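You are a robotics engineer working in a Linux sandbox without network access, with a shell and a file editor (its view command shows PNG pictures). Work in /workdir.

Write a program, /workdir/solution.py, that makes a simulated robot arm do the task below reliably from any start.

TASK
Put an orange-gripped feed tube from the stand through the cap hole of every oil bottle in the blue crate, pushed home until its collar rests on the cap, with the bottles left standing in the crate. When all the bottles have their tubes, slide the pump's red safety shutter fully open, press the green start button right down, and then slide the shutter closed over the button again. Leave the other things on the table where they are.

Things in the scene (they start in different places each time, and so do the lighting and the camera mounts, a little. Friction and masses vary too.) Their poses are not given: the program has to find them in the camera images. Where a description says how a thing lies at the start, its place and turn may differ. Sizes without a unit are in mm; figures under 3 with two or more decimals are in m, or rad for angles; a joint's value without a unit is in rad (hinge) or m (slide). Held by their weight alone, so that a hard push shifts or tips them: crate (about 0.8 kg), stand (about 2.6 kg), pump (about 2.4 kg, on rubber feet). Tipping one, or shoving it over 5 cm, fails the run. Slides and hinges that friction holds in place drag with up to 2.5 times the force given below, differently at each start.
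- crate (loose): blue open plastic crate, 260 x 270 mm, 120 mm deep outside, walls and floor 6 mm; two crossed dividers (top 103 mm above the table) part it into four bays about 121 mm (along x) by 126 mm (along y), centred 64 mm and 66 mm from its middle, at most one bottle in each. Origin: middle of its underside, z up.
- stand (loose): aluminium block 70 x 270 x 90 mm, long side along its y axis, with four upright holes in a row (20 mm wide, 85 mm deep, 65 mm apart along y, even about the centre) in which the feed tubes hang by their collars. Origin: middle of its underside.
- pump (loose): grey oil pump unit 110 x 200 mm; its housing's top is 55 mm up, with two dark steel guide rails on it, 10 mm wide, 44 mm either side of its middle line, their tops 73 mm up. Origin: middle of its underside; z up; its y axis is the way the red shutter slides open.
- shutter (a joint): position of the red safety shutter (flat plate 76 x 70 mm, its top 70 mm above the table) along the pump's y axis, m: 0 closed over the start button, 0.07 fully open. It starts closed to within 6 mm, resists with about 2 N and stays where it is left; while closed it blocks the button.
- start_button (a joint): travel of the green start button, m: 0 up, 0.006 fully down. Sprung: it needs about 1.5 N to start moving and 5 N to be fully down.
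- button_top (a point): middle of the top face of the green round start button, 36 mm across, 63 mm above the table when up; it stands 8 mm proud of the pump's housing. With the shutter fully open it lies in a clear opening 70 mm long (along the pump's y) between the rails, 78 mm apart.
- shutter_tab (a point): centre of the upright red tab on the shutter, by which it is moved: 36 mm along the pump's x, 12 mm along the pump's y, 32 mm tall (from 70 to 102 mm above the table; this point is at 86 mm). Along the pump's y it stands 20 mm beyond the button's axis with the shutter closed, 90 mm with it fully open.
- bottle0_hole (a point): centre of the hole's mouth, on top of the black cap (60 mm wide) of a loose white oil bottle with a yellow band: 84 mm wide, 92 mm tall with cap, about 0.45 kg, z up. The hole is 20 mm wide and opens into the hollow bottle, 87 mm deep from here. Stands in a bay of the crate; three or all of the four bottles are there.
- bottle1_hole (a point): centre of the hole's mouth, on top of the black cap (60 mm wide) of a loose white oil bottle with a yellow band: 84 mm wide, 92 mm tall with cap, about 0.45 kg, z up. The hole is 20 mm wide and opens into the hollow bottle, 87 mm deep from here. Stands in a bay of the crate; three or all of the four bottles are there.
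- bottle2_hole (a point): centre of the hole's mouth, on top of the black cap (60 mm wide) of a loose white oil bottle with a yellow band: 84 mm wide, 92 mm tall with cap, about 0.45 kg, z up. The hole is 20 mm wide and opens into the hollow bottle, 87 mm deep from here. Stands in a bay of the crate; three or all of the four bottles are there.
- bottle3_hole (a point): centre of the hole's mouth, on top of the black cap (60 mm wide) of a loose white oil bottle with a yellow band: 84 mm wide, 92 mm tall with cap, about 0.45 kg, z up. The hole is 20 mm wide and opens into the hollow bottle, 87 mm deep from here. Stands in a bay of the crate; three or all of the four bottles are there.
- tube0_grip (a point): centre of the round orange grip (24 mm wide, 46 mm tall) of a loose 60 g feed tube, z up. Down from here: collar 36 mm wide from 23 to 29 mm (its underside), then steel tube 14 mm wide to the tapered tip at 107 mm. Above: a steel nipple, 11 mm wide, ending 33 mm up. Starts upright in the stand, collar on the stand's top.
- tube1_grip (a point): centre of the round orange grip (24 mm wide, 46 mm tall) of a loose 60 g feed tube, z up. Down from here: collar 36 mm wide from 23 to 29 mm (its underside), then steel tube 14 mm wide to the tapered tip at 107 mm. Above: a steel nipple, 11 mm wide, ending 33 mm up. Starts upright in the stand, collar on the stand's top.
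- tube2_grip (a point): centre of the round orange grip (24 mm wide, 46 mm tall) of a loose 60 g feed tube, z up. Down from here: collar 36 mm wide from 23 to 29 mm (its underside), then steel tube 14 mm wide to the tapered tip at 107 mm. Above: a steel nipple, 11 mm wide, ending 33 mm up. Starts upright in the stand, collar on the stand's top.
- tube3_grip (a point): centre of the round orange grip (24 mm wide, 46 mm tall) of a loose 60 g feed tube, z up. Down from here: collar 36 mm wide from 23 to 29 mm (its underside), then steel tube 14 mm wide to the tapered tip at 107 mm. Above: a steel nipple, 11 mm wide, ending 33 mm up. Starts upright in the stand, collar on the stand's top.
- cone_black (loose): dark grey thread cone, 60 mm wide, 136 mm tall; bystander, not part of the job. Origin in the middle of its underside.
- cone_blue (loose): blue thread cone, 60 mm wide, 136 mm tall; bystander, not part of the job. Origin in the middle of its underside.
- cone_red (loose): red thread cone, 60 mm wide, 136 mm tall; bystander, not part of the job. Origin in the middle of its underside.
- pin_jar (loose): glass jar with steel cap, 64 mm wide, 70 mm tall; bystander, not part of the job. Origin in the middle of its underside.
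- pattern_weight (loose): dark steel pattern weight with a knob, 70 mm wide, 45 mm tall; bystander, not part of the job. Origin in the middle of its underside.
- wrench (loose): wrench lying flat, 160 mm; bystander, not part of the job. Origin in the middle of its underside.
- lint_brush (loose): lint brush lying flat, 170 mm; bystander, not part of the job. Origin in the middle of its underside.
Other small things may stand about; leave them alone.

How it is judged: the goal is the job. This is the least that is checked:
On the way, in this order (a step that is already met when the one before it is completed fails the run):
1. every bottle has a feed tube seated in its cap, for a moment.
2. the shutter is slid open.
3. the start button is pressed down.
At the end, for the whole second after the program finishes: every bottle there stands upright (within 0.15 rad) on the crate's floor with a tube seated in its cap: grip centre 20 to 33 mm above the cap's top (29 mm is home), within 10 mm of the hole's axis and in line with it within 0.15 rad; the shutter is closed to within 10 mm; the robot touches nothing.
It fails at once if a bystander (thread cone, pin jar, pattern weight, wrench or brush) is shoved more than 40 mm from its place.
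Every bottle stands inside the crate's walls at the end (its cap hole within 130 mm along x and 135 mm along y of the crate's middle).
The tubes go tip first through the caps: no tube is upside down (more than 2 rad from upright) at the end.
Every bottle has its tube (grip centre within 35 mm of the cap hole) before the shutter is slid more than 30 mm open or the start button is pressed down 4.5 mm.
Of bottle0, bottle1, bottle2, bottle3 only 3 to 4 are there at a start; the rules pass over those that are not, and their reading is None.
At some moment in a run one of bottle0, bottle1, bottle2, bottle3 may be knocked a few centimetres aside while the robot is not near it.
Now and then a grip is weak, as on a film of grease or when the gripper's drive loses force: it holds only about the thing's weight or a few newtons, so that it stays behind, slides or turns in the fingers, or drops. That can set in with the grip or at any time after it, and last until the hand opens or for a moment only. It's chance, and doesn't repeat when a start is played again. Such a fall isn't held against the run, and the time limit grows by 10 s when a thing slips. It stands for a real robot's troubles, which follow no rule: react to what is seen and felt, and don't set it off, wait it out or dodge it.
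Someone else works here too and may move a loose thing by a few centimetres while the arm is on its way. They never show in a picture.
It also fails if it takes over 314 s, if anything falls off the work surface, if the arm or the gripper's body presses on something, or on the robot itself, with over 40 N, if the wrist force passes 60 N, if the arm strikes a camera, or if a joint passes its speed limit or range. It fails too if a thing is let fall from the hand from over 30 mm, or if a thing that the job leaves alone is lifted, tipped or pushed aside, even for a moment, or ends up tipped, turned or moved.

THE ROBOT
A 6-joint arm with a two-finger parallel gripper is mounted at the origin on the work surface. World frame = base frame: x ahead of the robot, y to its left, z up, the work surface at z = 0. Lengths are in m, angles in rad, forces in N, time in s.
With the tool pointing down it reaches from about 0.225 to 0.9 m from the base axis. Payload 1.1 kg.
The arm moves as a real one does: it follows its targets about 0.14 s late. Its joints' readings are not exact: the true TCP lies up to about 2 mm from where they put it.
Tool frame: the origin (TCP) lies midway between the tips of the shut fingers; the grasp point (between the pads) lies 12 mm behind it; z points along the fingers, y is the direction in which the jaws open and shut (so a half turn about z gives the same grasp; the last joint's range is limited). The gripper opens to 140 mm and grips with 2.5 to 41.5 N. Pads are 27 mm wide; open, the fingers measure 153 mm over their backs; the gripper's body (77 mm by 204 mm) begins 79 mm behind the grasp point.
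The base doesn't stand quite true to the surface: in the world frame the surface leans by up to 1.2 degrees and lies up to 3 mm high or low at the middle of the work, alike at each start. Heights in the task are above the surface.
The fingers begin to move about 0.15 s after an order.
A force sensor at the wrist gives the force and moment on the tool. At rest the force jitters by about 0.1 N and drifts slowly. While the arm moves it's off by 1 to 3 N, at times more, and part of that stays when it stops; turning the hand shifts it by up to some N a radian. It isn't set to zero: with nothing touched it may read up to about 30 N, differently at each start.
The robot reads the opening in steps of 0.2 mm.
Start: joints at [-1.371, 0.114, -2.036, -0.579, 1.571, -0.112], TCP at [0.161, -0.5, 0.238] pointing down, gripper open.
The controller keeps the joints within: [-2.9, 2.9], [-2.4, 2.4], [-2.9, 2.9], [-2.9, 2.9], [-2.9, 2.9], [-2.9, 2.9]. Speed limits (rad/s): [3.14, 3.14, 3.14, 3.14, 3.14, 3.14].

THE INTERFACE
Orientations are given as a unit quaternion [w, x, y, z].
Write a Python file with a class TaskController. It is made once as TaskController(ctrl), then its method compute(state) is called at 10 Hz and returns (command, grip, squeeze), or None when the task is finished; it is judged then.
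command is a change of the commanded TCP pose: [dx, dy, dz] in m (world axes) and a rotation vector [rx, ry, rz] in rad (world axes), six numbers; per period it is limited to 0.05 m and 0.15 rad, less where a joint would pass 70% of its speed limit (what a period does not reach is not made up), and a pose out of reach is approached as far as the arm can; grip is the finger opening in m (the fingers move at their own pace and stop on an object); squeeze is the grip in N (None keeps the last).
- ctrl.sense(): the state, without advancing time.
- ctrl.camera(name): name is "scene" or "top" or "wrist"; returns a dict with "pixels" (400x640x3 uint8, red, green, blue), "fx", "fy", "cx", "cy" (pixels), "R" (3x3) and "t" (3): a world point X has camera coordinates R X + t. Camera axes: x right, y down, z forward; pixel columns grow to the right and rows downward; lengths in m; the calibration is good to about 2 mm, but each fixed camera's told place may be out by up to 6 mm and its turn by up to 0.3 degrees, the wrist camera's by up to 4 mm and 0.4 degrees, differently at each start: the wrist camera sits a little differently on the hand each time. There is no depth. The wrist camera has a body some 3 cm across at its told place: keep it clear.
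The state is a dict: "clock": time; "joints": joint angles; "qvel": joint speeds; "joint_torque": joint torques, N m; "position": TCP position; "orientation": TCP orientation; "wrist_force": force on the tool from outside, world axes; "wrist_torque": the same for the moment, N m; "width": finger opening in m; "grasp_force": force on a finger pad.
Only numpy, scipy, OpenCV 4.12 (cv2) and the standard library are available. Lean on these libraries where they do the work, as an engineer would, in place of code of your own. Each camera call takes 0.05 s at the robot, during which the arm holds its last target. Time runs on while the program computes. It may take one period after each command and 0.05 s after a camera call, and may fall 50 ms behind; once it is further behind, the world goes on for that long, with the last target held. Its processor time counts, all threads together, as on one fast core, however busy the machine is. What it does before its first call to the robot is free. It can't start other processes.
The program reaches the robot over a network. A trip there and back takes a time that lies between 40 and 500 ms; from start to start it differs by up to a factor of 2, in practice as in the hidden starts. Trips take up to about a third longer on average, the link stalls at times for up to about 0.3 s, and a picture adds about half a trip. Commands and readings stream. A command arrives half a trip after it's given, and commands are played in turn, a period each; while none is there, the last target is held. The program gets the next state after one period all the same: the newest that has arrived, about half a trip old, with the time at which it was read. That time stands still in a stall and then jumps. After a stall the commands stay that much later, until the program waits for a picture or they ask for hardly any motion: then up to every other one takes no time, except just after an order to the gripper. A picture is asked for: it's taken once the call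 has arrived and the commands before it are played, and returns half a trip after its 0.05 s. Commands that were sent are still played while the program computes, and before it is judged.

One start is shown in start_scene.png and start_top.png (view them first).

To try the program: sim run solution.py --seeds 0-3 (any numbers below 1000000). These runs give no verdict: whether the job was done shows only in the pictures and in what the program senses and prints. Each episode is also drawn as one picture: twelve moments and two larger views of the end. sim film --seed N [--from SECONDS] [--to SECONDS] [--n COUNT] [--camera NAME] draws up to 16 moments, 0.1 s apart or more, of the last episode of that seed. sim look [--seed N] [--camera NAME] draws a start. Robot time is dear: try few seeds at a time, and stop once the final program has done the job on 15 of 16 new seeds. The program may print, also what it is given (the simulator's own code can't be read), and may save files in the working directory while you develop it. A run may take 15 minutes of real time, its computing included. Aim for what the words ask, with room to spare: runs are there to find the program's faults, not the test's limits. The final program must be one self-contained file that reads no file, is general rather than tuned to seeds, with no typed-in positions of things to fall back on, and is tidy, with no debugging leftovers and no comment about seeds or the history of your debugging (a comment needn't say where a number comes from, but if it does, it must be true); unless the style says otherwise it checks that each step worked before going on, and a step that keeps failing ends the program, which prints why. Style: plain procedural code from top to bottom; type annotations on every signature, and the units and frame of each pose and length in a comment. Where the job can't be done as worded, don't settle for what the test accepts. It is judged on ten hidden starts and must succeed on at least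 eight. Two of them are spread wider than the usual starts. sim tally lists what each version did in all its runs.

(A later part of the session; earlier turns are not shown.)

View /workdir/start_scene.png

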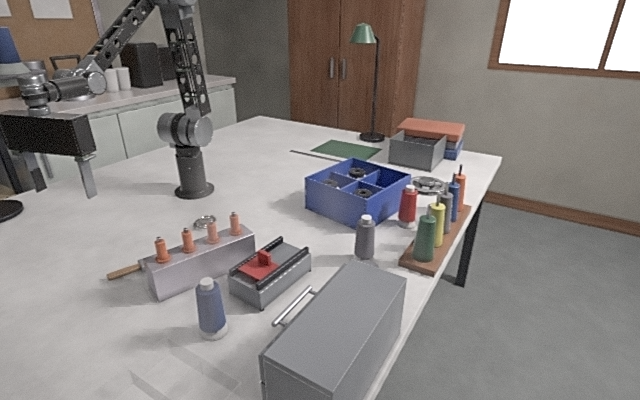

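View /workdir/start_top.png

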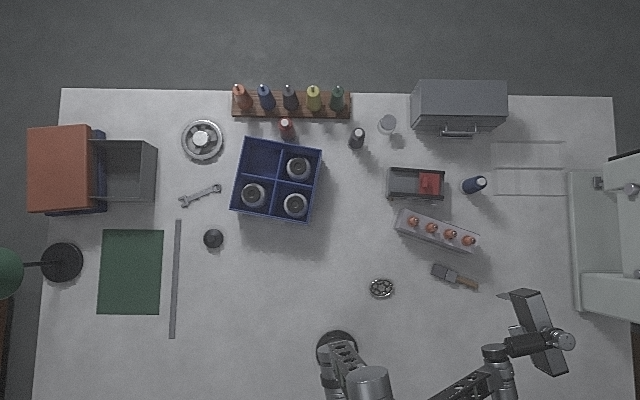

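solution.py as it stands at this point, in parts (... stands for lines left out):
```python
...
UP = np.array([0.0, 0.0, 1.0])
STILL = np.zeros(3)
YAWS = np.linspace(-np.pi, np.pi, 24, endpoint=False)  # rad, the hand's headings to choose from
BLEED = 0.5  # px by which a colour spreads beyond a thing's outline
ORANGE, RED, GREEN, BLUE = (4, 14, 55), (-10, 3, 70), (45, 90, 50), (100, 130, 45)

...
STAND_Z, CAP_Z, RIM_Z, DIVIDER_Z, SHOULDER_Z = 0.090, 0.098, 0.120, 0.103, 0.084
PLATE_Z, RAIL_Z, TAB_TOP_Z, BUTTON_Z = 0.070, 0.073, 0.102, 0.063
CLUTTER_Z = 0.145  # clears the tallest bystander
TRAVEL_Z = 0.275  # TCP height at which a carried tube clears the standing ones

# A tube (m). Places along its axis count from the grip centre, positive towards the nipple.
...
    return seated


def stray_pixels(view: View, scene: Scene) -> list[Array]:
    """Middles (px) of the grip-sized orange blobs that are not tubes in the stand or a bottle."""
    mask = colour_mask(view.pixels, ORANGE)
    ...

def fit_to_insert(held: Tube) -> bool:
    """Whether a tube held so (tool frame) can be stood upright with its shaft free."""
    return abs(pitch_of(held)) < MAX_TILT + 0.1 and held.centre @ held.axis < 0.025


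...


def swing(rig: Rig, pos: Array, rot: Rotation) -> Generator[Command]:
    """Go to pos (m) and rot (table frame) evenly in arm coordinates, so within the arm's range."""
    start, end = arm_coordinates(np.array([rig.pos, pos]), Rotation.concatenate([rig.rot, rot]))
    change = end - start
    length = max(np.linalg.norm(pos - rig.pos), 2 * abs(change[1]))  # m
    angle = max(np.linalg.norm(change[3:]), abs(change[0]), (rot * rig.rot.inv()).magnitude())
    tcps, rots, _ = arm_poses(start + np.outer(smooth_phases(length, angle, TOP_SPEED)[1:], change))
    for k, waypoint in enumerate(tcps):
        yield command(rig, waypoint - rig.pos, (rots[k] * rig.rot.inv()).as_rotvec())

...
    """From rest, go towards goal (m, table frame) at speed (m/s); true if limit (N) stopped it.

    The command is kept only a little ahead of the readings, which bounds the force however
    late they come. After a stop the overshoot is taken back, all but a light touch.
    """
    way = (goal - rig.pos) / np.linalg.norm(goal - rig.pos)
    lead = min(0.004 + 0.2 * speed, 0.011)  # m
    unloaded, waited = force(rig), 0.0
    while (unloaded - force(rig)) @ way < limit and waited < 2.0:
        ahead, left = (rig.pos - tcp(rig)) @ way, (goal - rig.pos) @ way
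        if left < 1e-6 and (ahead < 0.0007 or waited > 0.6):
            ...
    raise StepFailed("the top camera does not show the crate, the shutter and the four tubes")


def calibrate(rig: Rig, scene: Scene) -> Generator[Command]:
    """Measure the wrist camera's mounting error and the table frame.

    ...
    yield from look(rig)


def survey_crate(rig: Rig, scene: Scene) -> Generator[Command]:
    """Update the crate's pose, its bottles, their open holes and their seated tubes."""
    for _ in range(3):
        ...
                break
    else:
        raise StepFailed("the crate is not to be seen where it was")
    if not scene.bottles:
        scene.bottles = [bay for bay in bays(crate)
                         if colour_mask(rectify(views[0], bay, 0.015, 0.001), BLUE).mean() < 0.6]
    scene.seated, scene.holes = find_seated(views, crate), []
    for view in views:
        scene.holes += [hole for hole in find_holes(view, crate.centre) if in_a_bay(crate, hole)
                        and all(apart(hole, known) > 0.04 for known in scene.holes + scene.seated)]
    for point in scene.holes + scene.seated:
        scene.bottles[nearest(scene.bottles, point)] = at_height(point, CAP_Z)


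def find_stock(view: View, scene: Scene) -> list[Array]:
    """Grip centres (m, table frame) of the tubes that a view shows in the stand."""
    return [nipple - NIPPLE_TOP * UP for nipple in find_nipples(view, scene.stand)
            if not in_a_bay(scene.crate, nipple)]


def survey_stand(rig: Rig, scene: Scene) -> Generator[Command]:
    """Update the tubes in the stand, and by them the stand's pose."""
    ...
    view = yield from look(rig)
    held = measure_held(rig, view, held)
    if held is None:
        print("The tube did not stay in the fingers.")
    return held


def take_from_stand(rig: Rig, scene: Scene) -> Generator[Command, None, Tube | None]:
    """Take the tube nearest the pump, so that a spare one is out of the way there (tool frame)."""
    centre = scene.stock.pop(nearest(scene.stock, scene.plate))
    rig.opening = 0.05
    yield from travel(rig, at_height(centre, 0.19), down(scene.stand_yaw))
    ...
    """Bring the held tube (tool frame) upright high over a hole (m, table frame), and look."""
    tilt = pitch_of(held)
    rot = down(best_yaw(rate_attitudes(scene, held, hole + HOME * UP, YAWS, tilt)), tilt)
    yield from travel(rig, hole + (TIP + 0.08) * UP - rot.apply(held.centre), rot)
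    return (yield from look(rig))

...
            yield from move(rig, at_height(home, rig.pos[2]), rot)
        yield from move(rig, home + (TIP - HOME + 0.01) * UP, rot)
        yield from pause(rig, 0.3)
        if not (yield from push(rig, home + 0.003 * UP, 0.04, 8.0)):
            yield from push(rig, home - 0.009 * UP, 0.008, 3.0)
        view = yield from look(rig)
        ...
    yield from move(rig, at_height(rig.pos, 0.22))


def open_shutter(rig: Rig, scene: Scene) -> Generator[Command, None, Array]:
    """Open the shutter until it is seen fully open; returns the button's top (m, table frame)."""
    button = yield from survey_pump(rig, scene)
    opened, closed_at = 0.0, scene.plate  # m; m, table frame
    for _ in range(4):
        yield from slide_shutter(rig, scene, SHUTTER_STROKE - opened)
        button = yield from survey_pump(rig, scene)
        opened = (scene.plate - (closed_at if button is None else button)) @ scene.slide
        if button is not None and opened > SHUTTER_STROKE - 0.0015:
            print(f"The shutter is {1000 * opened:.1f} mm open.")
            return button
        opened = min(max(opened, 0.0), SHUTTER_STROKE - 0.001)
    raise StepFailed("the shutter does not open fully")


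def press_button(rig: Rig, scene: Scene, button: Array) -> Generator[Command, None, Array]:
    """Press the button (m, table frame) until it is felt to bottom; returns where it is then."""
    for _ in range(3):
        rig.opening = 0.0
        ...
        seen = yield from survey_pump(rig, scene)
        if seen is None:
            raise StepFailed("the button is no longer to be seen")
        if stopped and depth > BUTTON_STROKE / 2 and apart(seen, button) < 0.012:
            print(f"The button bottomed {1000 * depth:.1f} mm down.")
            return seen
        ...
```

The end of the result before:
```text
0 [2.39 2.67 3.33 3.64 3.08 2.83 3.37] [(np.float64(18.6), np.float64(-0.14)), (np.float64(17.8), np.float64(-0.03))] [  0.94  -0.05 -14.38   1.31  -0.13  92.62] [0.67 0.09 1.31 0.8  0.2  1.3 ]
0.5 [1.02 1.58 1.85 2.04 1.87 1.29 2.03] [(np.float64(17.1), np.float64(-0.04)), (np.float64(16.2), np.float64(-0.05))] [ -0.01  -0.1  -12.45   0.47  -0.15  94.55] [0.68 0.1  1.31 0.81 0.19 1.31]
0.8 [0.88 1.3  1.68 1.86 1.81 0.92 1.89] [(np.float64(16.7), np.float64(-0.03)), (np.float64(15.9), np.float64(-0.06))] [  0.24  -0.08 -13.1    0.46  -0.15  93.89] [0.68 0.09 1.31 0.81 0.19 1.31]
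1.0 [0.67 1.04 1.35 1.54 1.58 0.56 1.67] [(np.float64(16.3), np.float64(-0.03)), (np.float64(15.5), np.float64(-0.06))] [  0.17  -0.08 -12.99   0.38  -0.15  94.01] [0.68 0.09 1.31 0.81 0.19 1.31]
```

```bash
cd /workdir; python3 - <<'E'
s=open('solution.py').read()
def rep(a,b):
    global s
    assert s.count(a)==1,(s.count(a),a)
    s=s.replace(a,b)
def block(a,b,new):
    global s
    i=s.index(a);j=s.index(b,i);s=s[:i]+new+s[j:]
rep("BLEED = 0.5 ","BLEED = 0.7 ")
rep("held.centre @ held.axis < 0.025","held.centre @ held.axis < 0.035")
rep('''    tcps, rots, _ = arm_poses(start + np.outer(smooth_phases(length, angle, TOP_SPEED)[1:], change))
''','''    phases = smooth_phases(length, angle, TOP_SPEED)[1:]
    path = start + np.outer(phases, change)
    bulge = np.hypot(*pos[:2]) * (1 - np.cos(change[0] / 2))  # m, of the arc over its chord
    spare = max(min(start[1], end[1]) - MIN_REACH, 0.0)  # m
    path[:, 1] -= min(bulge, spare) * 4 * phases * (1 - phases)
    tcps, rots, _ = arm_poses(path)
''')
rep('''    """Go to pos (m) and rot (table frame) evenly in arm coordinates, so within the arm's range."""''',
'''    """Go to pos (m) and rot (table frame), as straight as the range of the arm's joints allows."""''')
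block("def calibrate(","def survey_crate(",'''def gather_sightings(rig: Rig, scene: Scene) -> Generator[Command, None, list[tuple[View, Array]]]:
    """Nipples and cap holes (m, world frame), seen with the hand turned, tilted and shifted."""
    # The hand's turn and tilt (rad) and its sideways shift (m) for each picture.
    poses = [(-1.1, -0.1, 0.0), (0.0, -0.3, -0.1), (0.0, 0.25, 0.0), (0.0, -0.3, 0.1),
             (1.1, -0.1, 0.0)]
    sightings = []
    for middle, distance, find, order in (
            (scene.stand, 0.28, find_nipples, poses),
            (at_height(scene.crate.centre, CAP_Z), 0.34, find_holes, poses[::-1])):
        for turn, tilt, aside in order:
            target = middle + aside * heading(azimuth(middle) + np.pi / 2)
            view = yield from look_at(rig, target, distance, azimuth(middle) + turn, tilt)
            sightings += [(view, point) for point in find(view, middle)]
    return sightings


def adjust_bundle(sightings: list[tuple[View, Array]]) -> Array | None:
    """What makes the sightings (m, world frame) of marks of known height agree, if anything does.

    The result is the wrist camera's shift (m) and turn (rad) in its own frame, then the table
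    frame's lean about x and y (rad) and its lift (m) in the world frame.
    """
    if len(sightings) < 20:
        return None
    points = np.array([point for _, point in sightings])
    which = fclusterdata(points, 0.02, "distance") - 1
    marks = np.array([points[which == k].mean(axis=0) for k in range(which.max() + 1)])
    pixels = np.array([project(view, point) for view, point in sightings])
    Rs, ts = np.array([v.R for v, _ in sightings]), np.array([v.t for v, _ in sightings])
    doubt = np.repeat([0.003, 0.005, 0.015], 3)  # how large each part of the result may well be

    def misfit(q: Array) -> Array:
        """Errors (px) for the result q[:9] and level shifts q[9:] of the marks (m, table frame)."""
        in_table = marks + np.pad(q[9:].reshape(-1, 2), ((0, 0), (0, 1)))
        in_world = Rotation.from_rotvec([q[6], q[7], 0.0]).apply(in_table) + q[8] * UP
        told = np.einsum("nij,nj->ni", Rs, in_world[which]) + ts
        seen = (Rotation.from_rotvec(q[3:6]).apply(told) + q[:3]) @ sightings[0][0].K.T
        return np.r_[(seen[:, :2] / seen[:, 2:] - pixels).ravel(), 0.3 * q[:9] / doubt]

    fit = least_squares(misfit, np.zeros(9 + 2 * len(marks)), x_scale=0.003, loss="soft_l1")
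    fit = least_squares(misfit, fit.x, x_scale=0.003, loss="cauchy", f_scale=0.5)
    return fit.x[:9] if np.percentile(abs(fit.fun), 92) < 1.0 else None


def calibrate(rig: Rig, scene: Scene) -> Generator[Command]:
    """Measure the wrist camera's mounting error and the table frame."""
    for _ in range(3):
        result = adjust_bundle((yield from gather_sightings(rig, scene)))
        if result is not None:
            rig.mount_fix = result[:6]
            rig.table_rot, rig.table_pos = Rotation.from_rotvec([*result[6:8], 0]), result[8] * UP
            yield from look(rig)
            return
        print("The calibration pictures do not agree; something may have been moved.")
    raise StepFailed("the wrist camera cannot be calibrated on the nipples and caps")


''')
block("    if not scene.bottles:","def find_stock",'''    scene.seated, scene.holes = find_seated(views, crate), []
    for view in views:
        scene.holes += [hole for hole in find_holes(view, crate.centre) if in_a_bay(crate, hole)
                        and all(apart(hole, known) > 0.04 for known in scene.holes + scene.seated)]
    if not scene.bottles:
        scene.bottles = [bay for bay in bays(crate) if not shows_floor(views, bay)
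                         or any(apart(hole, bay) < 0.04 for hole in scene.holes)]
        if not scene.bottles:
            raise StepFailed("no bottle is to be seen in the crate")
    for point in scene.holes + scene.seated:
        scene.bottles[nearest(scene.bottles, point)] = at_height(point, CAP_Z)


''')
rep('''def stray_pixels(''','''def shows_floor(views: list[View], bay: Array) -> bool:
    """Whether some view shows the crate's blue at the middle of a bay (m, table frame)."""
    return any(colour_mask(rectify(view, bay, 0.015, 0.001), BLUE).mean() > 0.6 for view in views)


def stray_pixels(''')
rep('''        print("The tube did not stay in the fingers.")
    return held
''','''        print("The tube did not stay in the fingers.")
        return None
    tip = rig.pos + rig.rot.apply(held.centre - TIP * held.axis)  # m, table frame
    if tip[2] < CARRY_Z - 0.005:  # it has slid down
        yield from move(rig, rig.pos + (CARRY_Z - tip[2]) * UP)
    return held
''')
rep("TRAVEL_Z = 0.275  # TCP height at which a carried tube clears the standing ones","CARRY_Z, TRAVEL_Z = 0.18, 0.275  # a carried tube's tip clears the standing ones; the TCP then")
rep("hole + (TIP + 0.08) * UP - rot.apply(held.centre)","at_height(hole, CARRY_Z + TIP) - rot.apply(held.centre)")
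rep('''    late they come. After a stop the overshoot is taken back, all but a light touch.
''','''    late they come. After a stop the overshoot is taken back, all but a light touch. Losing
    what is held counts as a stop.
''')
rep('''    unloaded, waited = force(rig), 0.0
    while (unloaded - force(rig)) @ way < limit and waited < 2.0:''','''    unloaded, waited, carrying = force(rig), 0.0, rig.opening == 0 and holding(rig)
    while (unloaded - force(rig)) @ way < limit and waited < 2.0 and (holding(rig) or not carrying):''')
rep('''        if not (yield from push(rig, home + 0.003 * UP, 0.04, 8.0)):''','''        if holding(rig) and not (yield from push(rig, home + 0.003 * UP, 0.04, 8.0)):''')
block("def open_shutter(","def press_button(",'''def open_shutter(rig: Rig, scene: Scene) -> Generator[Command, None, Array]:
    """Open the shutter until it is seen fully open; returns the button's top (m, table frame)."""
    yield from survey_pump(rig, scene)
    short, closed_at = SHUTTER_STROKE, scene.plate  # m still to go; m, table frame
    for _ in range(4):
        yield from slide_shutter(rig, scene, max(short, 0.001))
        button = yield from survey_pump(rig, scene)
        opened = (scene.plate - (closed_at if button is None else button)) @ scene.slide  # m
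        gained, short = short - (SHUTTER_STROKE - opened), SHUTTER_STROKE - max(opened, 0.0)
        at_its_stop = short < 0.004 and gained < 0.001
        if button is not None and (short < 0.0015 or at_its_stop):
            print(f"The shutter is {1000 * opened:.1f} mm open.")
            return button
    raise StepFailed("the shutter does not open fully")


''')
rep("if stopped and depth > BUTTON_STROKE / 2 and","if stopped and depth > BUTTON_STROKE / 4 and")
rep('''    """Press the button (m, table frame) until it is felt to bottom; returns where it is then."""''',
'''    """Press the button (m, table frame) harder than its spring can push; returns its place."""''')
open('solution.py','w').write(s)
E
awk 'length>100{print FILENAME": "FNR}' solution.py; wc -l solution.py; sed -n '1,135p' solution.py;  sed -n '/^def survey_table/,$p' solution.py
```

```bash
cd /workdir; cat solution.py dev/rec.py > dev/d.py; sim run dev/d.py --seeds 14-17
```

```text
solution.py: 434
1260 solution.py
"""Put a feed tube into every oil bottle, then start the pump under its safety shutter.

Units are m, rad, N and s; px are pixels. Frames:
  world  the robot's base frame, in which the interface speaks.
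  table  the world frame leaned and lifted so that the work surface is z = 0. It is measured
         by calibrate(); until then it is taken to be the world frame.
  tool   origin at the TCP, z along the fingers, y along the jaws, x towards the wrist camera.
Steps that take time are generators which yield one command per control period.
"""
from __future__ import annotations

from collections.abc import Generator
from dataclasses import dataclass, field
from itertools import combinations, product
from typing import Any

import cv2
import numpy as np
from numpy import ndarray as Array
from scipy import ndimage
from scipy.cluster.hierarchy import fclusterdata
from scipy.optimize import least_squares
from scipy.spatial.transform import Rotation

Command = tuple[Array, float, float]  # pose change (m, rad, world), opening (m), squeeze (N)
Colour = tuple[int, int, int]  # first hue, last hue, least saturation, on OpenCV's HSV scales

PERIOD = 0.1  # s
TOP_SPEED = 0.45  # m/s
UP = np.array([0.0, 0.0, 1.0])
STILL = np.zeros(3)
YAWS = np.linspace(-np.pi, np.pi, 24, endpoint=False)  # rad, the hand's headings to choose from
BLEED = 0.7  # px by which a colour spreads beyond a thing's outline
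ORANGE, RED, GREEN, BLUE = (4, 14, 55), (-10, 3, 70), (45, 90, 50), (100, 130, 45)

# Heights above the surface (m, table frame).
STAND_Z, CAP_Z, RIM_Z, DIVIDER_Z, SHOULDER_Z = 0.090, 0.098, 0.120, 0.103, 0.084
PLATE_Z, RAIL_Z, TAB_TOP_Z, BUTTON_Z = 0.070, 0.073, 0.102, 0.063
CLUTTER_Z = 0.145  # clears the tallest bystander
CARRY_Z, TRAVEL_Z = 0.18, 0.275  # a carried tube's tip clears the standing ones; the TCP then

# A tube (m). Places along its axis count from the grip centre, positive towards the nipple.
HOME = 0.029  # the grip centre is this far above the face on which the collar rests
TIP, NIPPLE_TOP, COLLAR_RADIUS = 0.107, 0.033, 0.018  # below and above the grip centre; across
# Its parts as they look, each the convex hull of some rings: place along the axis, radius.
GRIP = ((-0.023, 0.0118), (0.0205, 0.0118), (0.023, 0.009))
COLLAR = ((-0.028, 0.0177), (-0.023, 0.0177))
NIPPLE = ((0.032, 0.0055), (NIPPLE_TOP, 0.0055))  # only its top: its side mirrors the orange
REST_DIP = 0.13  # rad, slope of a tube that lies on its collar and the end of its grip
STOCK_NIPPLE_Z = STAND_Z + HOME + NIPPLE_TOP  # table frame
TUBE_COUNT = 4

# Other sizes (m).
CRATE_SIZE, BAY_OFFSET = (0.260, 0.270), (0.064, 0.066)
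STAND_PITCH = 0.065
PLATE_SIZE, BUTTON_SIZE = (0.070, 0.076), (0.036, 0.036)
SHUTTER_STROKE, BUTTON_STROKE = 0.070, 0.006
TAB_OFFSET, TAB_THICKNESS = 0.020, 0.012  # along the slide, from the plate's middle

# The arm (m; the last three rad).
PAD_DEPTH, PAD_HALF = 0.012, 0.0135  # grasp point behind the TCP; half a pad's width
WRIST_BEHIND, WRIST_LINK, ARM_OFFSET = 0.233, 0.154, 0.059  # TCP to joint 5, 5 to 4, sideways
MIN_REACH = 0.15  # joint 4 stays this far ahead of the shoulder
MAX_SPIN = 2.7  # of joint 6, with a margin
MAX_TILT = 0.92  # of the tool from straight down
CAMERA_DOWN = -0.26  # tool tilt at which the wrist camera looks straight down

# The map of clutter: a square on the table frame's x-y plane (m).
MAP_CENTRE, MAP_HALF, MAP_STEP = np.array([0.4, 0.0, 0.0]), 0.81, 0.003


class StepFailed(Exception):
    """A step keeps failing; the message says why."""


@dataclass
class View:
    """A picture; a table point X (m) is seen at the pixel K (R X + t)."""
    pixels: Array
    K: Array
    R: Array
    t: Array


@dataclass
class Patch:
    """A level patch of one colour and the rectangle round it (table frame)."""
    outline: Array  # m, x and y of points on its edge
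    centre: Array  # m
    size: Array  # m, short side first
    yaw: float  # rad, direction of the short side


@dataclass
class Tube:
    """A tube's pose: in the table frame, or in the tool frame where it is called `held`."""
    centre: Array  # m, middle of the grip
    axis: Array  # unit vector from tip to nipple


@dataclass
class Scene:
    """What was last seen (m and rad, table frame)."""
    crate: Patch
    stand: Array  # middle of the row of nipples
    stand_yaw: float  # direction across the row
    plate: Array  # middle of the shutter's plate
    slide: Array  # unit vector along which the shutter opens
    clutter: Array = field(default_factory=list)  # map: true where something else stands
    clear_spot: Array = field(default_factory=list)  # free place on the surface
    bottles: list[Array] = field(default_factory=list)  # cap holes of all bottles
    holes: list[Array] = field(default_factory=list)  # cap holes that are still open
    seated: list[Array] = field(default_factory=list)  # grip centres of the tubes in bottles
    stock: list[Array] = field(default_factory=list)  # grip centres of the tubes in the stand


@dataclass
class Rig:
    """The robot, what it has been told to do, and its calibration."""
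    ctrl: Any
    state: dict[str, Any]
    pos: Array  # m, commanded TCP, table frame
    rot: Rotation  # commanded tool attitude, table frame
    mount_R: Array  # a tool point X (m) has told wrist camera coordinates mount_R X + mount_t
    mount_t: Array
    opening: float = 0.14  # m
    squeeze: float = 15.0  # N
    mount_fix: Array = field(default_factory=STILL.repeat(2).copy)  # m, rad, camera frame
    table_rot: Rotation = field(default_factory=Rotation.identity)  # table frame in the world
    table_pos: Array = field(default_factory=STILL.copy)  # m, world frame


# ---------------------------------------------------------------------------------- geometry

def at_height(point: Array, z: float) -> Array:
def survey_table(rig: Rig) -> Generator[Command, None, Scene]:
    """Find crate, stand and pump roughly, with the top camera."""
    for _ in range(3):
        top = picture(rig, "top")
        blue = find_patches(top, BLUE, at_height(MAP_CENTRE, RIM_Z), MAP_HALF, MAP_STEP)
        red = find_patches(top, RED, at_height(MAP_CENTRE, PLATE_Z), MAP_HALF, MAP_STEP)
        crate, plate = find_rectangle(blue, CRATE_SIZE), find_rectangle(red, PLATE_SIZE)
        row = find_tube_row(top)
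        if crate and plate and row:
            scene = Scene(crate, *row, plate.centre, find_slide(top, plate))
            map_clutter(top, scene)
            return scene
        yield from pause(rig, 0.5)
    raise StepFailed("the top camera does not show the crate, the shutter and the four tubes")


def gather_sightings(rig: Rig, scene: Scene) -> Generator[Command, None, list[tuple[View, Array]]]:
    """Nipples and cap holes (m, world frame), seen with the hand turned, tilted and shifted."""
    # The hand's turn and tilt (rad) and its sideways shift (m) for each picture.
    poses = [(-1.1, -0.1, 0.0), (0.0, -0.3, -0.1), (0.0, 0.25, 0.0), (0.0, -0.3, 0.1),
             (1.1, -0.1, 0.0)]
    sightings = []
    for middle, distance, find, order in (
            (scene.stand, 0.28, find_nipples, poses),
            (at_height(scene.crate.centre, CAP_Z), 0.34, find_holes, poses[::-1])):
        for turn, tilt, aside in order:
            target = middle + aside * heading(azimuth(middle) + np.pi / 2)
            view = yield from look_at(rig, target, distance, azimuth(middle) + turn, tilt)
            sightings += [(view, point) for point in find(view, middle)]
    return sightings


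def adjust_bundle(sightings: list[tuple[View, Array]]) -> Array | None:
    """What makes the sightings (m, world frame) of marks of known height agree, if anything does.

    The result is the wrist camera's shift (m) and turn (rad) in its own frame, then the table
    frame's lean about x and y (rad) and its lift (m) in the world frame.
    """
    if len(sightings) < 20:
        return None
    points = np.array([point for _, point in sightings])
    which = fclusterdata(points, 0.02, "distance") - 1
    marks = np.array([points[which == k].mean(axis=0) for k in range(which.max() + 1)])
    pixels = np.array([project(view, point) for view, point in sightings])
    Rs, ts = np.array([v.R for v, _ in sightings]), np.array([v.t for v, _ in sightings])
    doubt = np.repeat([0.003, 0.005, 0.015], 3)  # how large each part of the result may well be

    def misfit(q: Array) -> Array:
        """Errors (px) for the result q[:9] and level shifts q[9:] of the marks (m, table frame)."""
        in_table = marks + np.pad(q[9:].reshape(-1, 2), ((0, 0), (0, 1)))
        in_world = Rotation.from_rotvec([q[6], q[7], 0.0]).apply(in_table) + q[8] * UP
        told = np.einsum("nij,nj->ni", Rs, in_world[which]) + ts
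        seen = (Rotation.from_rotvec(q[3:6]).apply(told) + q[:3]) @ sightings[0][0].K.T
        return np.r_[(seen[:, :2] / seen[:, 2:] - pixels).ravel(), 0.3 * q[:9] / doubt]

    fit = least_squares(misfit, np.zeros(9 + 2 * len(marks)), x_scale=0.003, loss="soft_l1")
    fit = least_squares(misfit, fit.x, x_scale=0.003, loss="cauchy", f_scale=0.5)
    return fit.x[:9] if np.percentile(abs(fit.fun), 92) < 1.0 else None


def calibrate(rig: Rig, scene: Scene) -> Generator[Command]:
    """Measure the wrist camera's mounting error and the table frame."""
    for _ in range(3):
        result = adjust_bundle((yield from gather_sightings(rig, scene)))
        if result is not None:
            rig.mount_fix = result[:6]
            rig.table_rot, rig.table_pos = Rotation.from_rotvec([*result[6:8], 0]), result[8] * UP
            yield from look(rig)
            return
        print("The calibration pictures do not agree; something may have been moved.")
    raise StepFailed("the wrist camera cannot be calibrated on the nipples and caps")


def survey_crate(rig: Rig, scene: Scene) -> Generator[Command]:
    """Update the crate's pose, its bottles, their open holes and their seated tubes."""
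    for _ in range(3):
        before = scene.crate.centre
        views = yield from look_twice(rig, before, 0.35,
                                      facing_out(scene.crate.yaw, np.pi / 2, before))
        blue = [patch for view in views for patch in find_patches(view, BLUE, before, 0.26, 0.001)]
        crate = find_rectangle(blue, CRATE_SIZE)
        if crate:
            scene.crate = crate
            scene.bottles = [bottle + crate.centre - before for bottle in scene.bottles]
            if apart(crate.centre, before) < 0.02:
                break
    else:
        raise StepFailed("the crate is not to be seen where it was")
    scene.seated, scene.holes = find_seated(views, crate), []
    for view in views:
        scene.holes += [hole for hole in find_holes(view, crate.centre) if in_a_bay(crate, hole)
                        and all(apart(hole, known) > 0.04 for known in scene.holes + scene.seated)]
    if not scene.bottles:
        scene.bottles = [bay for bay in bays(crate) if not shows_floor(views, bay)
                         or any(apart(hole, bay) < 0.04 for hole in scene.holes)]
        if not scene.bottles:
            raise StepFailed("no bottle is to be seen in the crate")
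    for point in scene.holes + scene.seated:
        scene.bottles[nearest(scene.bottles, point)] = at_height(point, CAP_Z)


def find_stock(view: View, scene: Scene) -> list[Array]:
    """Grip centres (m, table frame) of the tubes that a view shows in the stand."""
    return [nipple - NIPPLE_TOP * UP for nipple in find_nipples(view, scene.stand)
            if not in_a_bay(scene.crate, nipple)]


def survey_stand(rig: Rig, scene: Scene) -> Generator[Command]:
    """Update the tubes in the stand, and by them the stand's pose."""
    scene.stand_yaw = facing_out(scene.stand_yaw, np.pi, scene.stand)
    view = yield from look_at(rig, scene.stand, 0.28, scene.stand_yaw)
    stock = find_stock(view, scene)
    if len(stock) == TUBE_COUNT:
        scene.stand = at_height(np.mean(stock, axis=0), STOCK_NIPPLE_Z)
    elif stock and len(stock) == len(scene.stock):
        scene.stand = scene.stand + np.mean(stock, axis=0) - np.mean(scene.stock, axis=0)
    scene.stock = stock


def grasp_and_lift(rig: Rig, held: Tube, way: Array) -> Generator[Command, None, Tube | None]:
    """Close on a tube expected as `held` (tool frame), draw it out along way (table), check it."""
    rig.opening = 0.0
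    yield from pause(rig, 0.7)
    yield from move(rig, rig.pos + 0.09 * way, speed=0.2)
    yield from move(rig, at_height(rig.pos, max(rig.pos[2], TRAVEL_Z)))
    view = yield from look(rig)
    held = measure_held(rig, view, held)
    if held is None:
        print("The tube did not stay in the fingers.")
        return None
    tip = rig.pos + rig.rot.apply(held.centre - TIP * held.axis)  # m, table frame
    if tip[2] < CARRY_Z - 0.005:  # it has slid down
        yield from move(rig, rig.pos + (CARRY_Z - tip[2]) * UP)
    return held


def take_from_stand(rig: Rig, scene: Scene) -> Generator[Command, None, Tube | None]:
    """Take the tube nearest the pump, so that a spare one is out of the way there (tool frame)."""
    centre = scene.stock.pop(nearest(scene.stock, scene.plate))
    rig.opening = 0.05
    yield from travel(rig, at_height(centre, 0.19), down(scene.stand_yaw))
    view = yield from look(rig)
    seen = [grip for grip in find_stock(view, scene) if apart(grip, centre) < 0.02]
    if not seen:
        print("The tube is no longer where it was seen.")
        return None
    centre = seen[0]
    yield from move(rig, at_height(centre, STOCK_NIPPLE_Z + 0.008), down(scene.stand_yaw))
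    yield from pause(rig, 0.3)
    if (yield from push(rig, centre - PAD_DEPTH * UP, 0.04, 7.0)):
        print("The fingers met something on their way down to the tube.")
        return None
    return (yield from grasp_and_lift(rig, Tube(-PAD_DEPTH * UP, -UP), UP))


def measure_stray(rig: Rig, point: Array) -> Generator[Command, None, Tube | None]:
    """The pose of a tube with its grip near point (m, table frame), seen from four sides."""
    rig.opening = 0.14
    yaw, views = azimuth(point), []
    for ahead, aside in ((0.0, 0.13), (0.09, 0.0), (0.0, -0.13), (-0.11, 0.0)):  # m
        over = point + ahead * heading(yaw) + aside * heading(yaw + np.pi / 2)
        views.append((yield from look_at(rig, over, 0.41 - point[2], yaw)))
    return fit_stray(views, point)


def search_stray(rig: Rig, scene: Scene) -> Generator[Command, None, Tube | None]:
    """Search round the way from stand to crate for a fallen tube; its pose (table frame)."""
    rig.opening = 0.14
    middle = at_height(scene.stand + scene.crate.centre, 0.0) / 2
    tried = []
    for place in (middle, scene.crate.centre, scene.stand, 0.75 * middle, 1.35 * middle):
        views = yield from look_twice(rig, at_height(place, 0.0), 0.55, azimuth(place))
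        strays = [point for point in find_strays(views, scene) if 0.25 < np.hypot(*point[:2]) < 0.78
                  and apart(point, middle) < 0.5 and all(apart(point, t) > 0.03 for t in tried)]
        if strays:
            tried.append(strays[nearest(strays, middle)])
            tube = yield from measure_stray(rig, tried[-1])
            if tube:
                return tube
    return None


def lay_down(rig: Rig, scene: Scene, held: Tube) -> Generator[Command]:
    """Lay the held tube (tool frame) on the free place, where it can be taken by a better grasp."""
    spot = at_height(scene.clear_spot, 0.06)  # m, grip centre, table frame
    tilt = pitch_of(held) - np.copysign(np.pi / 2, pitch_of(held))
    to_nipple = YAWS + (np.pi if pitch_of(held) > 0 else 0.0)  # rad
    regrasp = [rate_attitudes(scene, Tube(STILL, -UP), at_height(spot, 0.025), yaws, lean)
               for yaws, lean in ((to_nipple, MAX_TILT), (to_nipple + np.pi, -MAX_TILT))]
    rot = down(best_yaw(rate_attitudes(scene, held, spot, YAWS, tilt) + np.maximum(*regrasp)), tilt)
    yield from travel(rig, spot - rot.apply(held.centre), rot)
    yield from look(rig)
    yield from push(rig, at_height(spot, 0.015) - rot.apply(held.centre), 0.025, 3.0)
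    rig.opening = 0.05
    yield from pause(rig, 0.7)
    yield from move(rig, at_height(rig.pos, TRAVEL_Z))


def take_stray(rig: Rig, scene: Scene, tube: Tube | None, needed: bool,
               ) -> Generator[Command, None, Tube | None]:
    """Pick up a fallen tube (table frame), if it was seen; how it is held (tool frame), or None."""
    if tube is None:
        print("No fallen tube is to be seen.")
        return None
    plan = plan_grasp(scene, tube, needed or not lies_flat(tube))  # it may be in the job's way
    if plan is None:
        print("There is no safe way to grasp the fallen tube.")
        return None
    rot, held, rig.opening = plan
    goal = tube.centre - rot.apply(held.centre)  # m, TCP, table frame
    before = goal - 0.025 * rot.apply(UP) + 0.015 * UP
    yield from travel(rig, before + 0.03 * UP, rot)
    yield from look(rig)
    for pos in (before, goal - 0.015 * rot.apply(UP), goal):
        if (yield from push(rig, pos, 0.02, 5.0)) and np.linalg.norm(tcp(rig) - goal) > 0.004:
            print("The fingers met something on their way down to the fallen tube.")
            return None
    return (yield from grasp_and_lift(rig, held, tube.axis if tube.axis[2] > 0.7 else UP))


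def hover(rig: Rig, scene: Scene, held: Tube, hole: Array) -> Generator[Command, None, View]:
    """Bring the held tube (tool frame) upright high over a hole (m, table frame), and look."""
    tilt = pitch_of(held)
    rot = down(best_yaw(rate_attitudes(scene, held, hole + HOME * UP, YAWS, tilt)), tilt)
    yield from travel(rig, at_height(hole, CARRY_Z + TIP) - rot.apply(held.centre), rot)
    return (yield from look(rig))


def insert(rig: Rig, scene: Scene, held: Tube) -> Generator[Command]:
    """Push the held tube (tool frame) home in the farthest waiting bottle, and let go of it."""
    waiting = [bottle for bottle in scene.bottles
               if all(apart(bottle, centre) > 0.04 for centre in scene.seated)]
    hole = waiting[int(np.argmax([apart(bottle, scene.stand) for bottle in waiting]))]
    for _ in range(4):
        holes = []
        if pitch_of(held) > -0.2:  # otherwise the hand would hide the hole
            view = yield from hover(rig, scene, held, hole)
            holes = [seen for seen in find_holes(view, hole) if apart(seen, hole) < 0.05]
        if not holes:
            yield from survey_crate(rig, scene)
            holes = scene.holes
            if not holes:
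                continue
            if holding(rig):
                view = yield from hover(rig, scene, held, holes[nearest(holes, hole)])
        held = measure_held(rig, view, held) if holding(rig) else None
        if held is None:
            print("The tube was lost on the way to the bottle.")
            return
        if not fit_to_insert(held):
            yield from lay_down(rig, scene, held)
            return
        hole = holes[nearest(holes, hole)]
        rot = Rotation.align_vectors(UP, rig.rot.apply(held.axis))[0] * rig.rot
        home = hole + HOME * UP - rot.apply(held.centre)  # m, TCP, table frame
        if apart(home, rig.pos) > 0.02:
            yield from move(rig, at_height(home, rig.pos[2]), rot)
        yield from move(rig, home + (TIP - HOME + 0.01) * UP, rot)
        yield from pause(rig, 0.3)
        if holding(rig) and not (yield from push(rig, home + 0.003 * UP, 0.04, 8.0)):
            yield from push(rig, home - 0.009 * UP, 0.008, 3.0)
        view = yield from look(rig)
        held = measure_held(rig, view, held)
        if held is None or (rig.pos + rig.rot.apply(held.centre))[2] < CAP_Z + HOME + 0.015:
            rig.opening = 0.045
            yield from pause(rig, 0.6)
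            return
        print("The tube did not go into the hole.")
        yield from move(rig, at_height(rig.pos, TRAVEL_Z), speed=0.2)
    raise StepFailed("the tube in the hand cannot be got into a bottle")


def fit_tubes(rig: Rig, scene: Scene) -> Generator[Command]:
    """Bring tubes, fallen ones first, until a look into the crate shows one in every bottle."""
    misses = 0  # tries in a row at a fallen tube that came to nothing
    for _ in range(12):
        yield from survey_crate(rig, scene)
        print(f"{len(scene.seated)} of {len(scene.bottles)} bottles have their tube.")
        if len(scene.seated) == len(scene.bottles) and not scene.holes:
            return
        yield from survey_stand(rig, scene)
        fallen = len(scene.stock) + len(scene.seated) < TUBE_COUNT
        needed = not scene.stock or not scene.holes
        if needed and misses >= 4:
            raise StepFailed("a fallen tube that is needed cannot be picked up")
        if needed or (fallen and misses == 0):
            tube = yield from search_stray(rig, scene)
            held = yield from take_stray(rig, scene, tube, needed)
            if held and not fit_to_insert(held):
                yield from lay_down(rig, scene, held)
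                tube = yield from measure_stray(rig, at_height(scene.clear_spot, COLLAR_RADIUS))
                held = yield from take_stray(rig, scene, tube, needed)
            misses = 0 if held else misses + 1
        else:
            held = yield from take_from_stand(rig, scene)
        if held and fit_to_insert(held):
            yield from insert(rig, scene, held)
        elif held:
            yield from lay_down(rig, scene, held)
        yield from move(rig, at_height(rig.pos, TRAVEL_Z))
        rig.opening = 0.14
    raise StepFailed("after many tries some bottle still has no tube")


def survey_pump(rig: Rig, scene: Scene) -> Generator[Command, None, Array | None]:
    """Update the shutter's pose from straight above it; the button (m, table) if it lies bare."""
    rig.opening = 0.14
    for _ in range(4):
        above = scene.plate
        yaw = facing_out(azimuth(scene.slide) + np.pi / 2, np.pi, above)
        view = yield from look_at(rig, above, 0.335, yaw)
        plate = find_rectangle(find_patches(view, RED, above, 0.16, 0.0005), PLATE_SIZE)
        if plate:
            scene.plate = plate.centre
            if apart(plate.centre, above) < 0.025:
                break
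    else:
        raise StepFailed("the shutter is not to be seen where it was")
    green = find_patches(view, GREEN, at_height(plate.centre, BUTTON_Z), 0.11, 0.0005)
    button = best_sized(green, BUTTON_SIZE)
    if any(patch.size[1] > 0.015 and apart(patch.centre, plate.centre) < 0.08 for patch in green):
        sides = [heading(plate.yaw + k * np.pi / 2) for k in range(4)]
        scene.slide = sides[int(np.argmax(np.array(sides) @ scene.slide))]
    else:
        scene.slide = find_slide(view, plate)
    return button.centre if button else None


def slide_shutter(rig: Rig, scene: Scene, stroke: float) -> Generator[Command]:
    """Straddle the tab and push it by up to stroke (m, opening positive), gently to its stop."""
    slack = 0.006  # m between each pad and the tab
    way = np.sign(stroke) * scene.slide
    tab = at_height(scene.plate + TAB_OFFSET * scene.slide, PLATE_Z + 0.013)  # m, TCP, table frame
    rig.opening, rig.squeeze = TAB_THICKNESS + 2 * slack, 30.0
    yaw = facing_out(azimuth(scene.slide) + np.pi / 2, np.pi, tab)
    yield from travel(rig, at_height(tab, TAB_TOP_Z + 0.012), down(yaw))
    yield from look(rig)
    yield from move(rig, at_height(tab, TAB_TOP_Z + 0.008), down(yaw))
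    if not (yield from push(rig, tab, 0.03, 6.0)):
        end = tab + (abs(stroke) + slack) * way
        long_way = abs(stroke) > 0.01
        if long_way:
            yield from push(rig, end - 0.008 * way, 0.04, 10.0)
        yield from push(rig, end + 0.002 * way, 0.006, 2.5 if long_way else 7.0)
        yield from pause(rig, 0.3)
        scene.plate = at_height(tcp(rig) - slack * way - TAB_OFFSET * scene.slide, PLATE_Z)
        yield from move(rig, rig.pos - slack * way)
    yield from move(rig, at_height(rig.pos, 0.22))


def open_shutter(rig: Rig, scene: Scene) -> Generator[Command, None, Array]:
    """Open the shutter until it is seen fully open; returns the button's top (m, table frame)."""
    yield from survey_pump(rig, scene)
    short, closed_at = SHUTTER_STROKE, scene.plate  # m still to go; m, table frame
    for _ in range(4):
        yield from slide_shutter(rig, scene, max(short, 0.001))
        button = yield from survey_pump(rig, scene)
        opened = (scene.plate - (closed_at if button is None else button)) @ scene.slide  # m
        gained, short = short - (SHUTTER_STROKE - opened), SHUTTER_STROKE - max(opened, 0.0)
        at_its_stop = short < 0.004 and gained < 0.001
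        if button is not None and (short < 0.0015 or at_its_stop):
            print(f"The shutter is {1000 * opened:.1f} mm open.")
            return button
    raise StepFailed("the shutter does not open fully")


def press_button(rig: Rig, scene: Scene, button: Array) -> Generator[Command, None, Array]:
    """Press the button (m, table frame) harder than its spring can push; returns its place."""
    for _ in range(3):
        rig.opening = 0.0
        yaw = facing_out(azimuth(scene.slide) + np.pi / 2, np.pi, button)
        yield from travel(rig, at_height(button, RAIL_Z + 0.015), down(yaw))
        yield from look(rig)
        yield from move(rig, button + 0.005 * UP, down(yaw), speed=0.04)
        yield from pause(rig, 0.4)
        stopped = yield from push(rig, button - (BUTTON_STROKE + 0.007) * UP, 0.005, 7.5)
        yield from pause(rig, 0.5)
        depth = BUTTON_Z - tcp(rig)[2]  # m
        yield from move(rig, at_height(rig.pos, 0.22))
        seen = yield from survey_pump(rig, scene)
        if seen is None:
            raise StepFailed("the button is no longer to be seen")
        if stopped and depth > BUTTON_STROKE / 4 and apart(seen, button) < 0.012:
            print(f"The button bottomed {1000 * depth:.1f} mm down.")
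            return seen
        button = seen
    raise StepFailed("the button does not go right down")


def close_shutter(rig: Rig, scene: Scene, button: Array) -> Generator[Command]:
    """Close the shutter until it is seen to lie over the button (m, table frame)."""
    for _ in range(4):
        yield from slide_shutter(rig, scene, (button - scene.plate) @ scene.slide)
        seen = yield from survey_pump(rig, scene)
        button = button if seen is None else seen
        opened = (scene.plate - button) @ scene.slide  # m
        if opened < 0.003:
            print(f"The shutter is closed to within {1000 * abs(opened):.1f} mm.")
            return
    raise StepFailed("the shutter does not close")


def do_job(rig: Rig) -> Generator[Command]:
    """The whole job, in order."""
    scene = yield from survey_table(rig)
    yield from calibrate(rig, scene)
    yield from fit_tubes(rig, scene)
    button = yield from open_shutter(rig, scene)
    button = yield from press_button(rig, scene, button)
    yield from close_shutter(rig, scene, button)
    print("Done.")


class TaskController:
    """Hands the job's commands to the robot, one per period."""

    def __init__(self, ctrl: Any) -> None:
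        cv2.setNumThreads(1)
        self.rig = start_rig(ctrl)
        self.job = do_job(self.rig)

    def compute(self, state: dict[str, Any]) -> Command | None:
        """The next command, or None once the job is done or given up."""
        self.rig.state = state
        try:
            return next(self.job, None)
        except StepFailed as failure:
            print(f"Stopped: {failure}.")
            return None
```

```text
seed 14: ran (150.72 s, 3.37 s of it while the program computed)
  peaks (forces smoothed over 0.04 s; joint_speed as a share of its limit): {'wrist_N': 21.47, 'joint_speed': 0.38}; upsets: ['bottle2 knocked at 44.3 s']
  printed:
      cal [ 1.3208  0.0847 -0.4571 -0.9323 -3.9831 -1.4858] [-5.524  -4.3753  0.    ] [-0.     -0.     -4.4771] 25.3
      crate 28.9 holes 3 seated z []
    0 of 3 bottles have their tube.
      held 39.6 w 0.02365 (array([ -0.2121,   0.1325, -10.4343]), -0.011, 'was', array([ -0.,  -0., -12.]), 0.0)
      held 49.9 w 0.02365 (array([ -0.9409,  -0.2145, -15.0591]), 0.028, 'was', array([ -0.2121,   0.1325, -10.4343]), -0.011)
      crate 54.9 holes 2 seated z [0.1284]
    1 of 3 bottles have their tube.
      held 65.8 w 0.02365 (array([  0.7821,   0.0687, -10.9578]), -0.053, 'was', array([ -0.,  -0., -12.]), 0.0)
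      held 68.6 w 0.02365 (array([-1.6954, -0.5308,  4.9085]), -0.126, 'was', array([  0.7821,   0.0687, -10.9578]), -0.053)
      push 71.0 True err [ 4.5219  1.6485 57.9916] (0.04, 8.0)
      held 71.8 w 0.02365 (array([-1.5022, -0.7127, -8.1248]), -0.004, 'was', array([-1.6954, -0.5308,  4.9085]), -0.126)
    The tube did not go into the hole.
      held 74.2 w 0.02365 (array([-2.7342, -0.447 , -6.3744]), -0.023, 'was', array([-1.5022, -0.7127, -8.1248]), -0.004)
      push 80.7 True err [ 1.2921 -0.0415  3.9452] (0.008, 3.0)
      held 81.4 w 0.02365 (array([-3.7314, -0.855 , -2.2656]), 0.025, 'was', array([-2.7342, -0.447 , -6.3744]), -0.023)
      crate 86.8 holes 1 seated z [0.1282 0.1275]
    2 of 3 bottles have their tube.
      held 97.4 w 0.02365 (array([ -0.2177,  -0.2903, -10.5425]), -0.01, 'was', array([ -0.,  -0., -12.]), 0.0)
      held 99.8 w 0.02365 (array([ -0.1937,  -0.7385, -10.6583]), 0.001, 'was', array([ -0.2177,  -0.2903, -10.5425]), -0.01)
      push 105.8 True err [1.1044 0.6335 7.7586] (0.008, 3.0)
      held 106.7 w 0.02365 (array([-1.373 , -0.6756,  5.2652]), -0.101, 'was', array([ -0.1937,  -0.7385, -10.6583]), 0.001)
      crate 111.4 holes 0 seated z [0.127  0.1275 0.1267]
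    3 of 3 bottles have their tube.
      push 122.6 True err [-3.9618 -6.0579 -0.8589] (0.006, 2.5)
    The shutter is 69.8 mm open.
      push 133.2 True err [-0.3027  0.0674  6.6548] (0.005, 7.5)
    The button bottomed 6.5 mm down.
      push 145.6 True err [ 0.9132  2.1034 -0.7669] (0.006, 2.5)
    The shutter is closed to within 0.1 mm.
    Done.
    /workdir/dev/rec_192077.pkl
seed 15: ran (165.91 s, 2.73 s of it while the program computed)
  peaks (forces smoothed over 0.04 s; joint_speed as a share of its limit): {'wrist_N': 25.82, 'joint_speed': 0.38}; upsets: ['bottle2 knocked at 31.7 s']
  printed:
      cal [-3.5563 -1.7115 -2.3954 -5.1549 -2.6047 -0.7338] [-4.5941  0.1403  0.    ] [-0.     -0.     -1.8878] 24.9
      crate 28.2 holes 4 seated z []
    0 of 4 bottles have their tube.
      held 38.7 w 0.02365 (array([  1.7942,  -0.4977, -15.0035]), -0.023, 'was', array([ -0.,  -0., -12.]), 0.0)
      push 46.4 True err [ 1.5137  0.8491 12.0753] (0.008, 3.0)
      crate 52.0 holes 3 seated z [0.1279]
    1 of 4 bottles have their tube.
      held 62.5 w 0.02365 (array([-0.896 , -0.4299, -9.1902]), 0.015, 'was', array([ -0.,  -0., -12.]), 0.0)
      push 70.3 True err [1.6199 0.8448 7.7796] (0.008, 3.0)
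      crate 76.5 holes 2 seated z [0.1282 0.1267]
    2 of 4 bottles have their tube.
      push 94.7 True err [1.196  0.4266 8.7225] (0.008, 3.0)
      held 95.4 w 0.02365 (array([ -0.6998,  -0.4505, -10.0002]), 0.018, 'was', array([ -0.,  -0., -12.]), 0.0)
      crate 100.2 holes 1 seated z [0.1282 0.1272 0.1273]
    3 of 4 bottles have their tube.
      held 111.5 w 0.02365 (array([ -0.311 ,  -0.4338, -10.5931]), 0.011, 'was', array([ -0.,  -0., -12.]), 0.0)
      push 119.2 True err [1.319  0.4129 8.3955] (0.008, 3.0)
      held 120.1 w 0.02365 (array([-1.3616, -0.8955, -8.1383]), 0.031, 'was', array([ -0.311 ,  -0.4338, -10.5931]), 0.011)
      crate 125.6 holes 0 seated z [0.1281 0.1265 0.1279 0.1272]
    4 of 4 bottles have their tube.
    The shutter is 70.3 mm open.
      push 147.8 True err [-0.5103 -0.3245  7.3511] (0.005, 7.5)
    The button bottomed 5.8 mm down.
      push 161.1 True err [-0.6505  2.3022 -1.0676] (0.006, 2.5)
    The shutter is closed to within 0.0 mm.
    Done.
    /workdir/dev/rec_192235.pkl
seed 16: ran (135.18 s, 2.46 s of it while the program computed)
  peaks (forces smoothed over 0.04 s; joint_speed as a share of its limit): {'wrist_N': 19.07, 'joint_speed': 0.38}
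  printed:
      cal [-0.9049  1.0912 -1.7403 -1.9697  0.7255  0.4367] [-4.2607  0.2325  0.    ] [-0.     -0.     -1.9744] 24.2
      crate 27.7 holes 3 seated z []
    0 of 3 bottles have their tube.
      held 37.6 w 0.02365 (array([ -0.274 ,  -0.4583, -10.554 ]), 0.017, 'was', array([ -0.,  -0., -12.]), 0.0)
      push 45.3 True err [1.4443 0.6996 8.6173] (0.008, 3.0)
      held 46.0 w 0.02365 (array([-1.696 , -0.5704, -6.6474]), 0.054, 'was', array([ -0.274 ,  -0.4583, -10.554 ]), 0.017)
      crate 51.4 holes 2 seated z [0.1277]
    1 of 3 bottles have their tube.
      held 61.3 w 0.02365 (array([-0.7431, -0.474 , -9.3131]), 0.024, 'was', array([ -0.,  -0., -12.]), 0.0)
      held 63.6 w 0.02365 (array([-1.9464, -0.5829, -8.1422]), 0.009, 'was', array([-0.7431, -0.474 , -9.3131]), 0.024)
      push 69.1 True err [1.3433 0.2561 4.779 ] (0.008, 3.0)
      held 69.8 w 0.02365 (array([-2.6381, -0.7763, -4.5385]), 0.054, 'was', array([-1.9464, -0.5829, -8.1422]), 0.009)
      crate 74.6 holes 1 seated z [0.1275 0.1265]
    2 of 3 bottles have their tube.
      held 85.1 w 0.02365 (array([  0.0414,  -0.3547, -11.5556]), 0.015, 'was', array([ -0.,  -0., -12.]), 0.0)
      push 92.2 True err [1.6561 0.3027 9.2772] (0.008, 3.0)
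      held 92.9 w 0.02365 (array([-1.159 , -0.6548, -8.8937]), 0.042, 'was', array([  0.0414,  -0.3547, -11.5556]), 0.015)
      crate 98.4 holes 0 seated z [0.128  0.1285 0.1266]
    3 of 3 bottles have their tube.
      push 108.5 True err [ 0.7307 -3.7122 -0.6805] (0.006, 2.5)
    The shutter is 68.5 mm open.
      push 118.7 True err [-0.4557 -0.37    7.1918] (0.005, 7.5)
    The button bottomed 5.9 mm down.
      push 130.4 True err [-0.4643  0.8119 -0.7291] (0.006, 2.5)
    The shutter is closed to within 1.5 mm.
    Done.
    /workdir/dev/rec_191625.pkl
seed 17: ran (139.84 s, 0.86 s of it while the program computed)
  peaks (forces smoothed over 0.04 s; joint_speed as a share of its limit): {'wrist_N': 20.1, 'joint_speed': 0.38}; upsets: ['bottle2 knocked at 37.3 s']
  printed:
      cal [-1.318  -3.1231 -3.186  -0.9029  2.6266  3.7122] [-5.1535 -4.0703  0.    ] [-0.     -0.     -3.9974] 25.0
      crate 28.4 holes 3 seated z []
    0 of 3 bottles have their tube.
      push 46.6 True err [0.8284 0.9905 8.8648] (0.008, 3.0)
      crate 52.4 holes 2 seated z [0.1282]
    1 of 3 bottles have their tube.
      push 71.0 True err [1.0001 0.8957 9.4172] (0.008, 3.0)
      crate 77.1 holes 1 seated z [0.1269 0.1281]
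    2 of 3 bottles have their tube.
      push 95.0 True err [1.2093 0.434  9.1498] (0.008, 3.0)
      crate 100.9 holes 0 seated z [0.1272 0.1271 0.128 ]
    3 of 3 bottles have their tube.
      push 112.0 True err [ 2.2772 -5.172  -0.7169] (0.006, 2.5)
    The shutter is 68.6 mm open.
      push 122.5 True err [-0.4669 -0.2717  6.9319] (0.005, 7.5)
    The button bottomed 6.2 mm down.
      push 135.1 True err [-0.6747  0.6797 -0.8054] (0.006, 2.5)
    The shutter is closed to within 1.4 mm.
    Done.
    /workdir/dev/rec_191681.pkl
seed 14 drawn, picture: /workdir/pics/film_19_14.png
seed 15 drawn, picture: /workdir/pics/film_19_15.png
seed 16 drawn, picture: /workdir/pics/film_19_16.png
seed 17 drawn, picture: /workdir/pics/film_19_17.png
4 run
```

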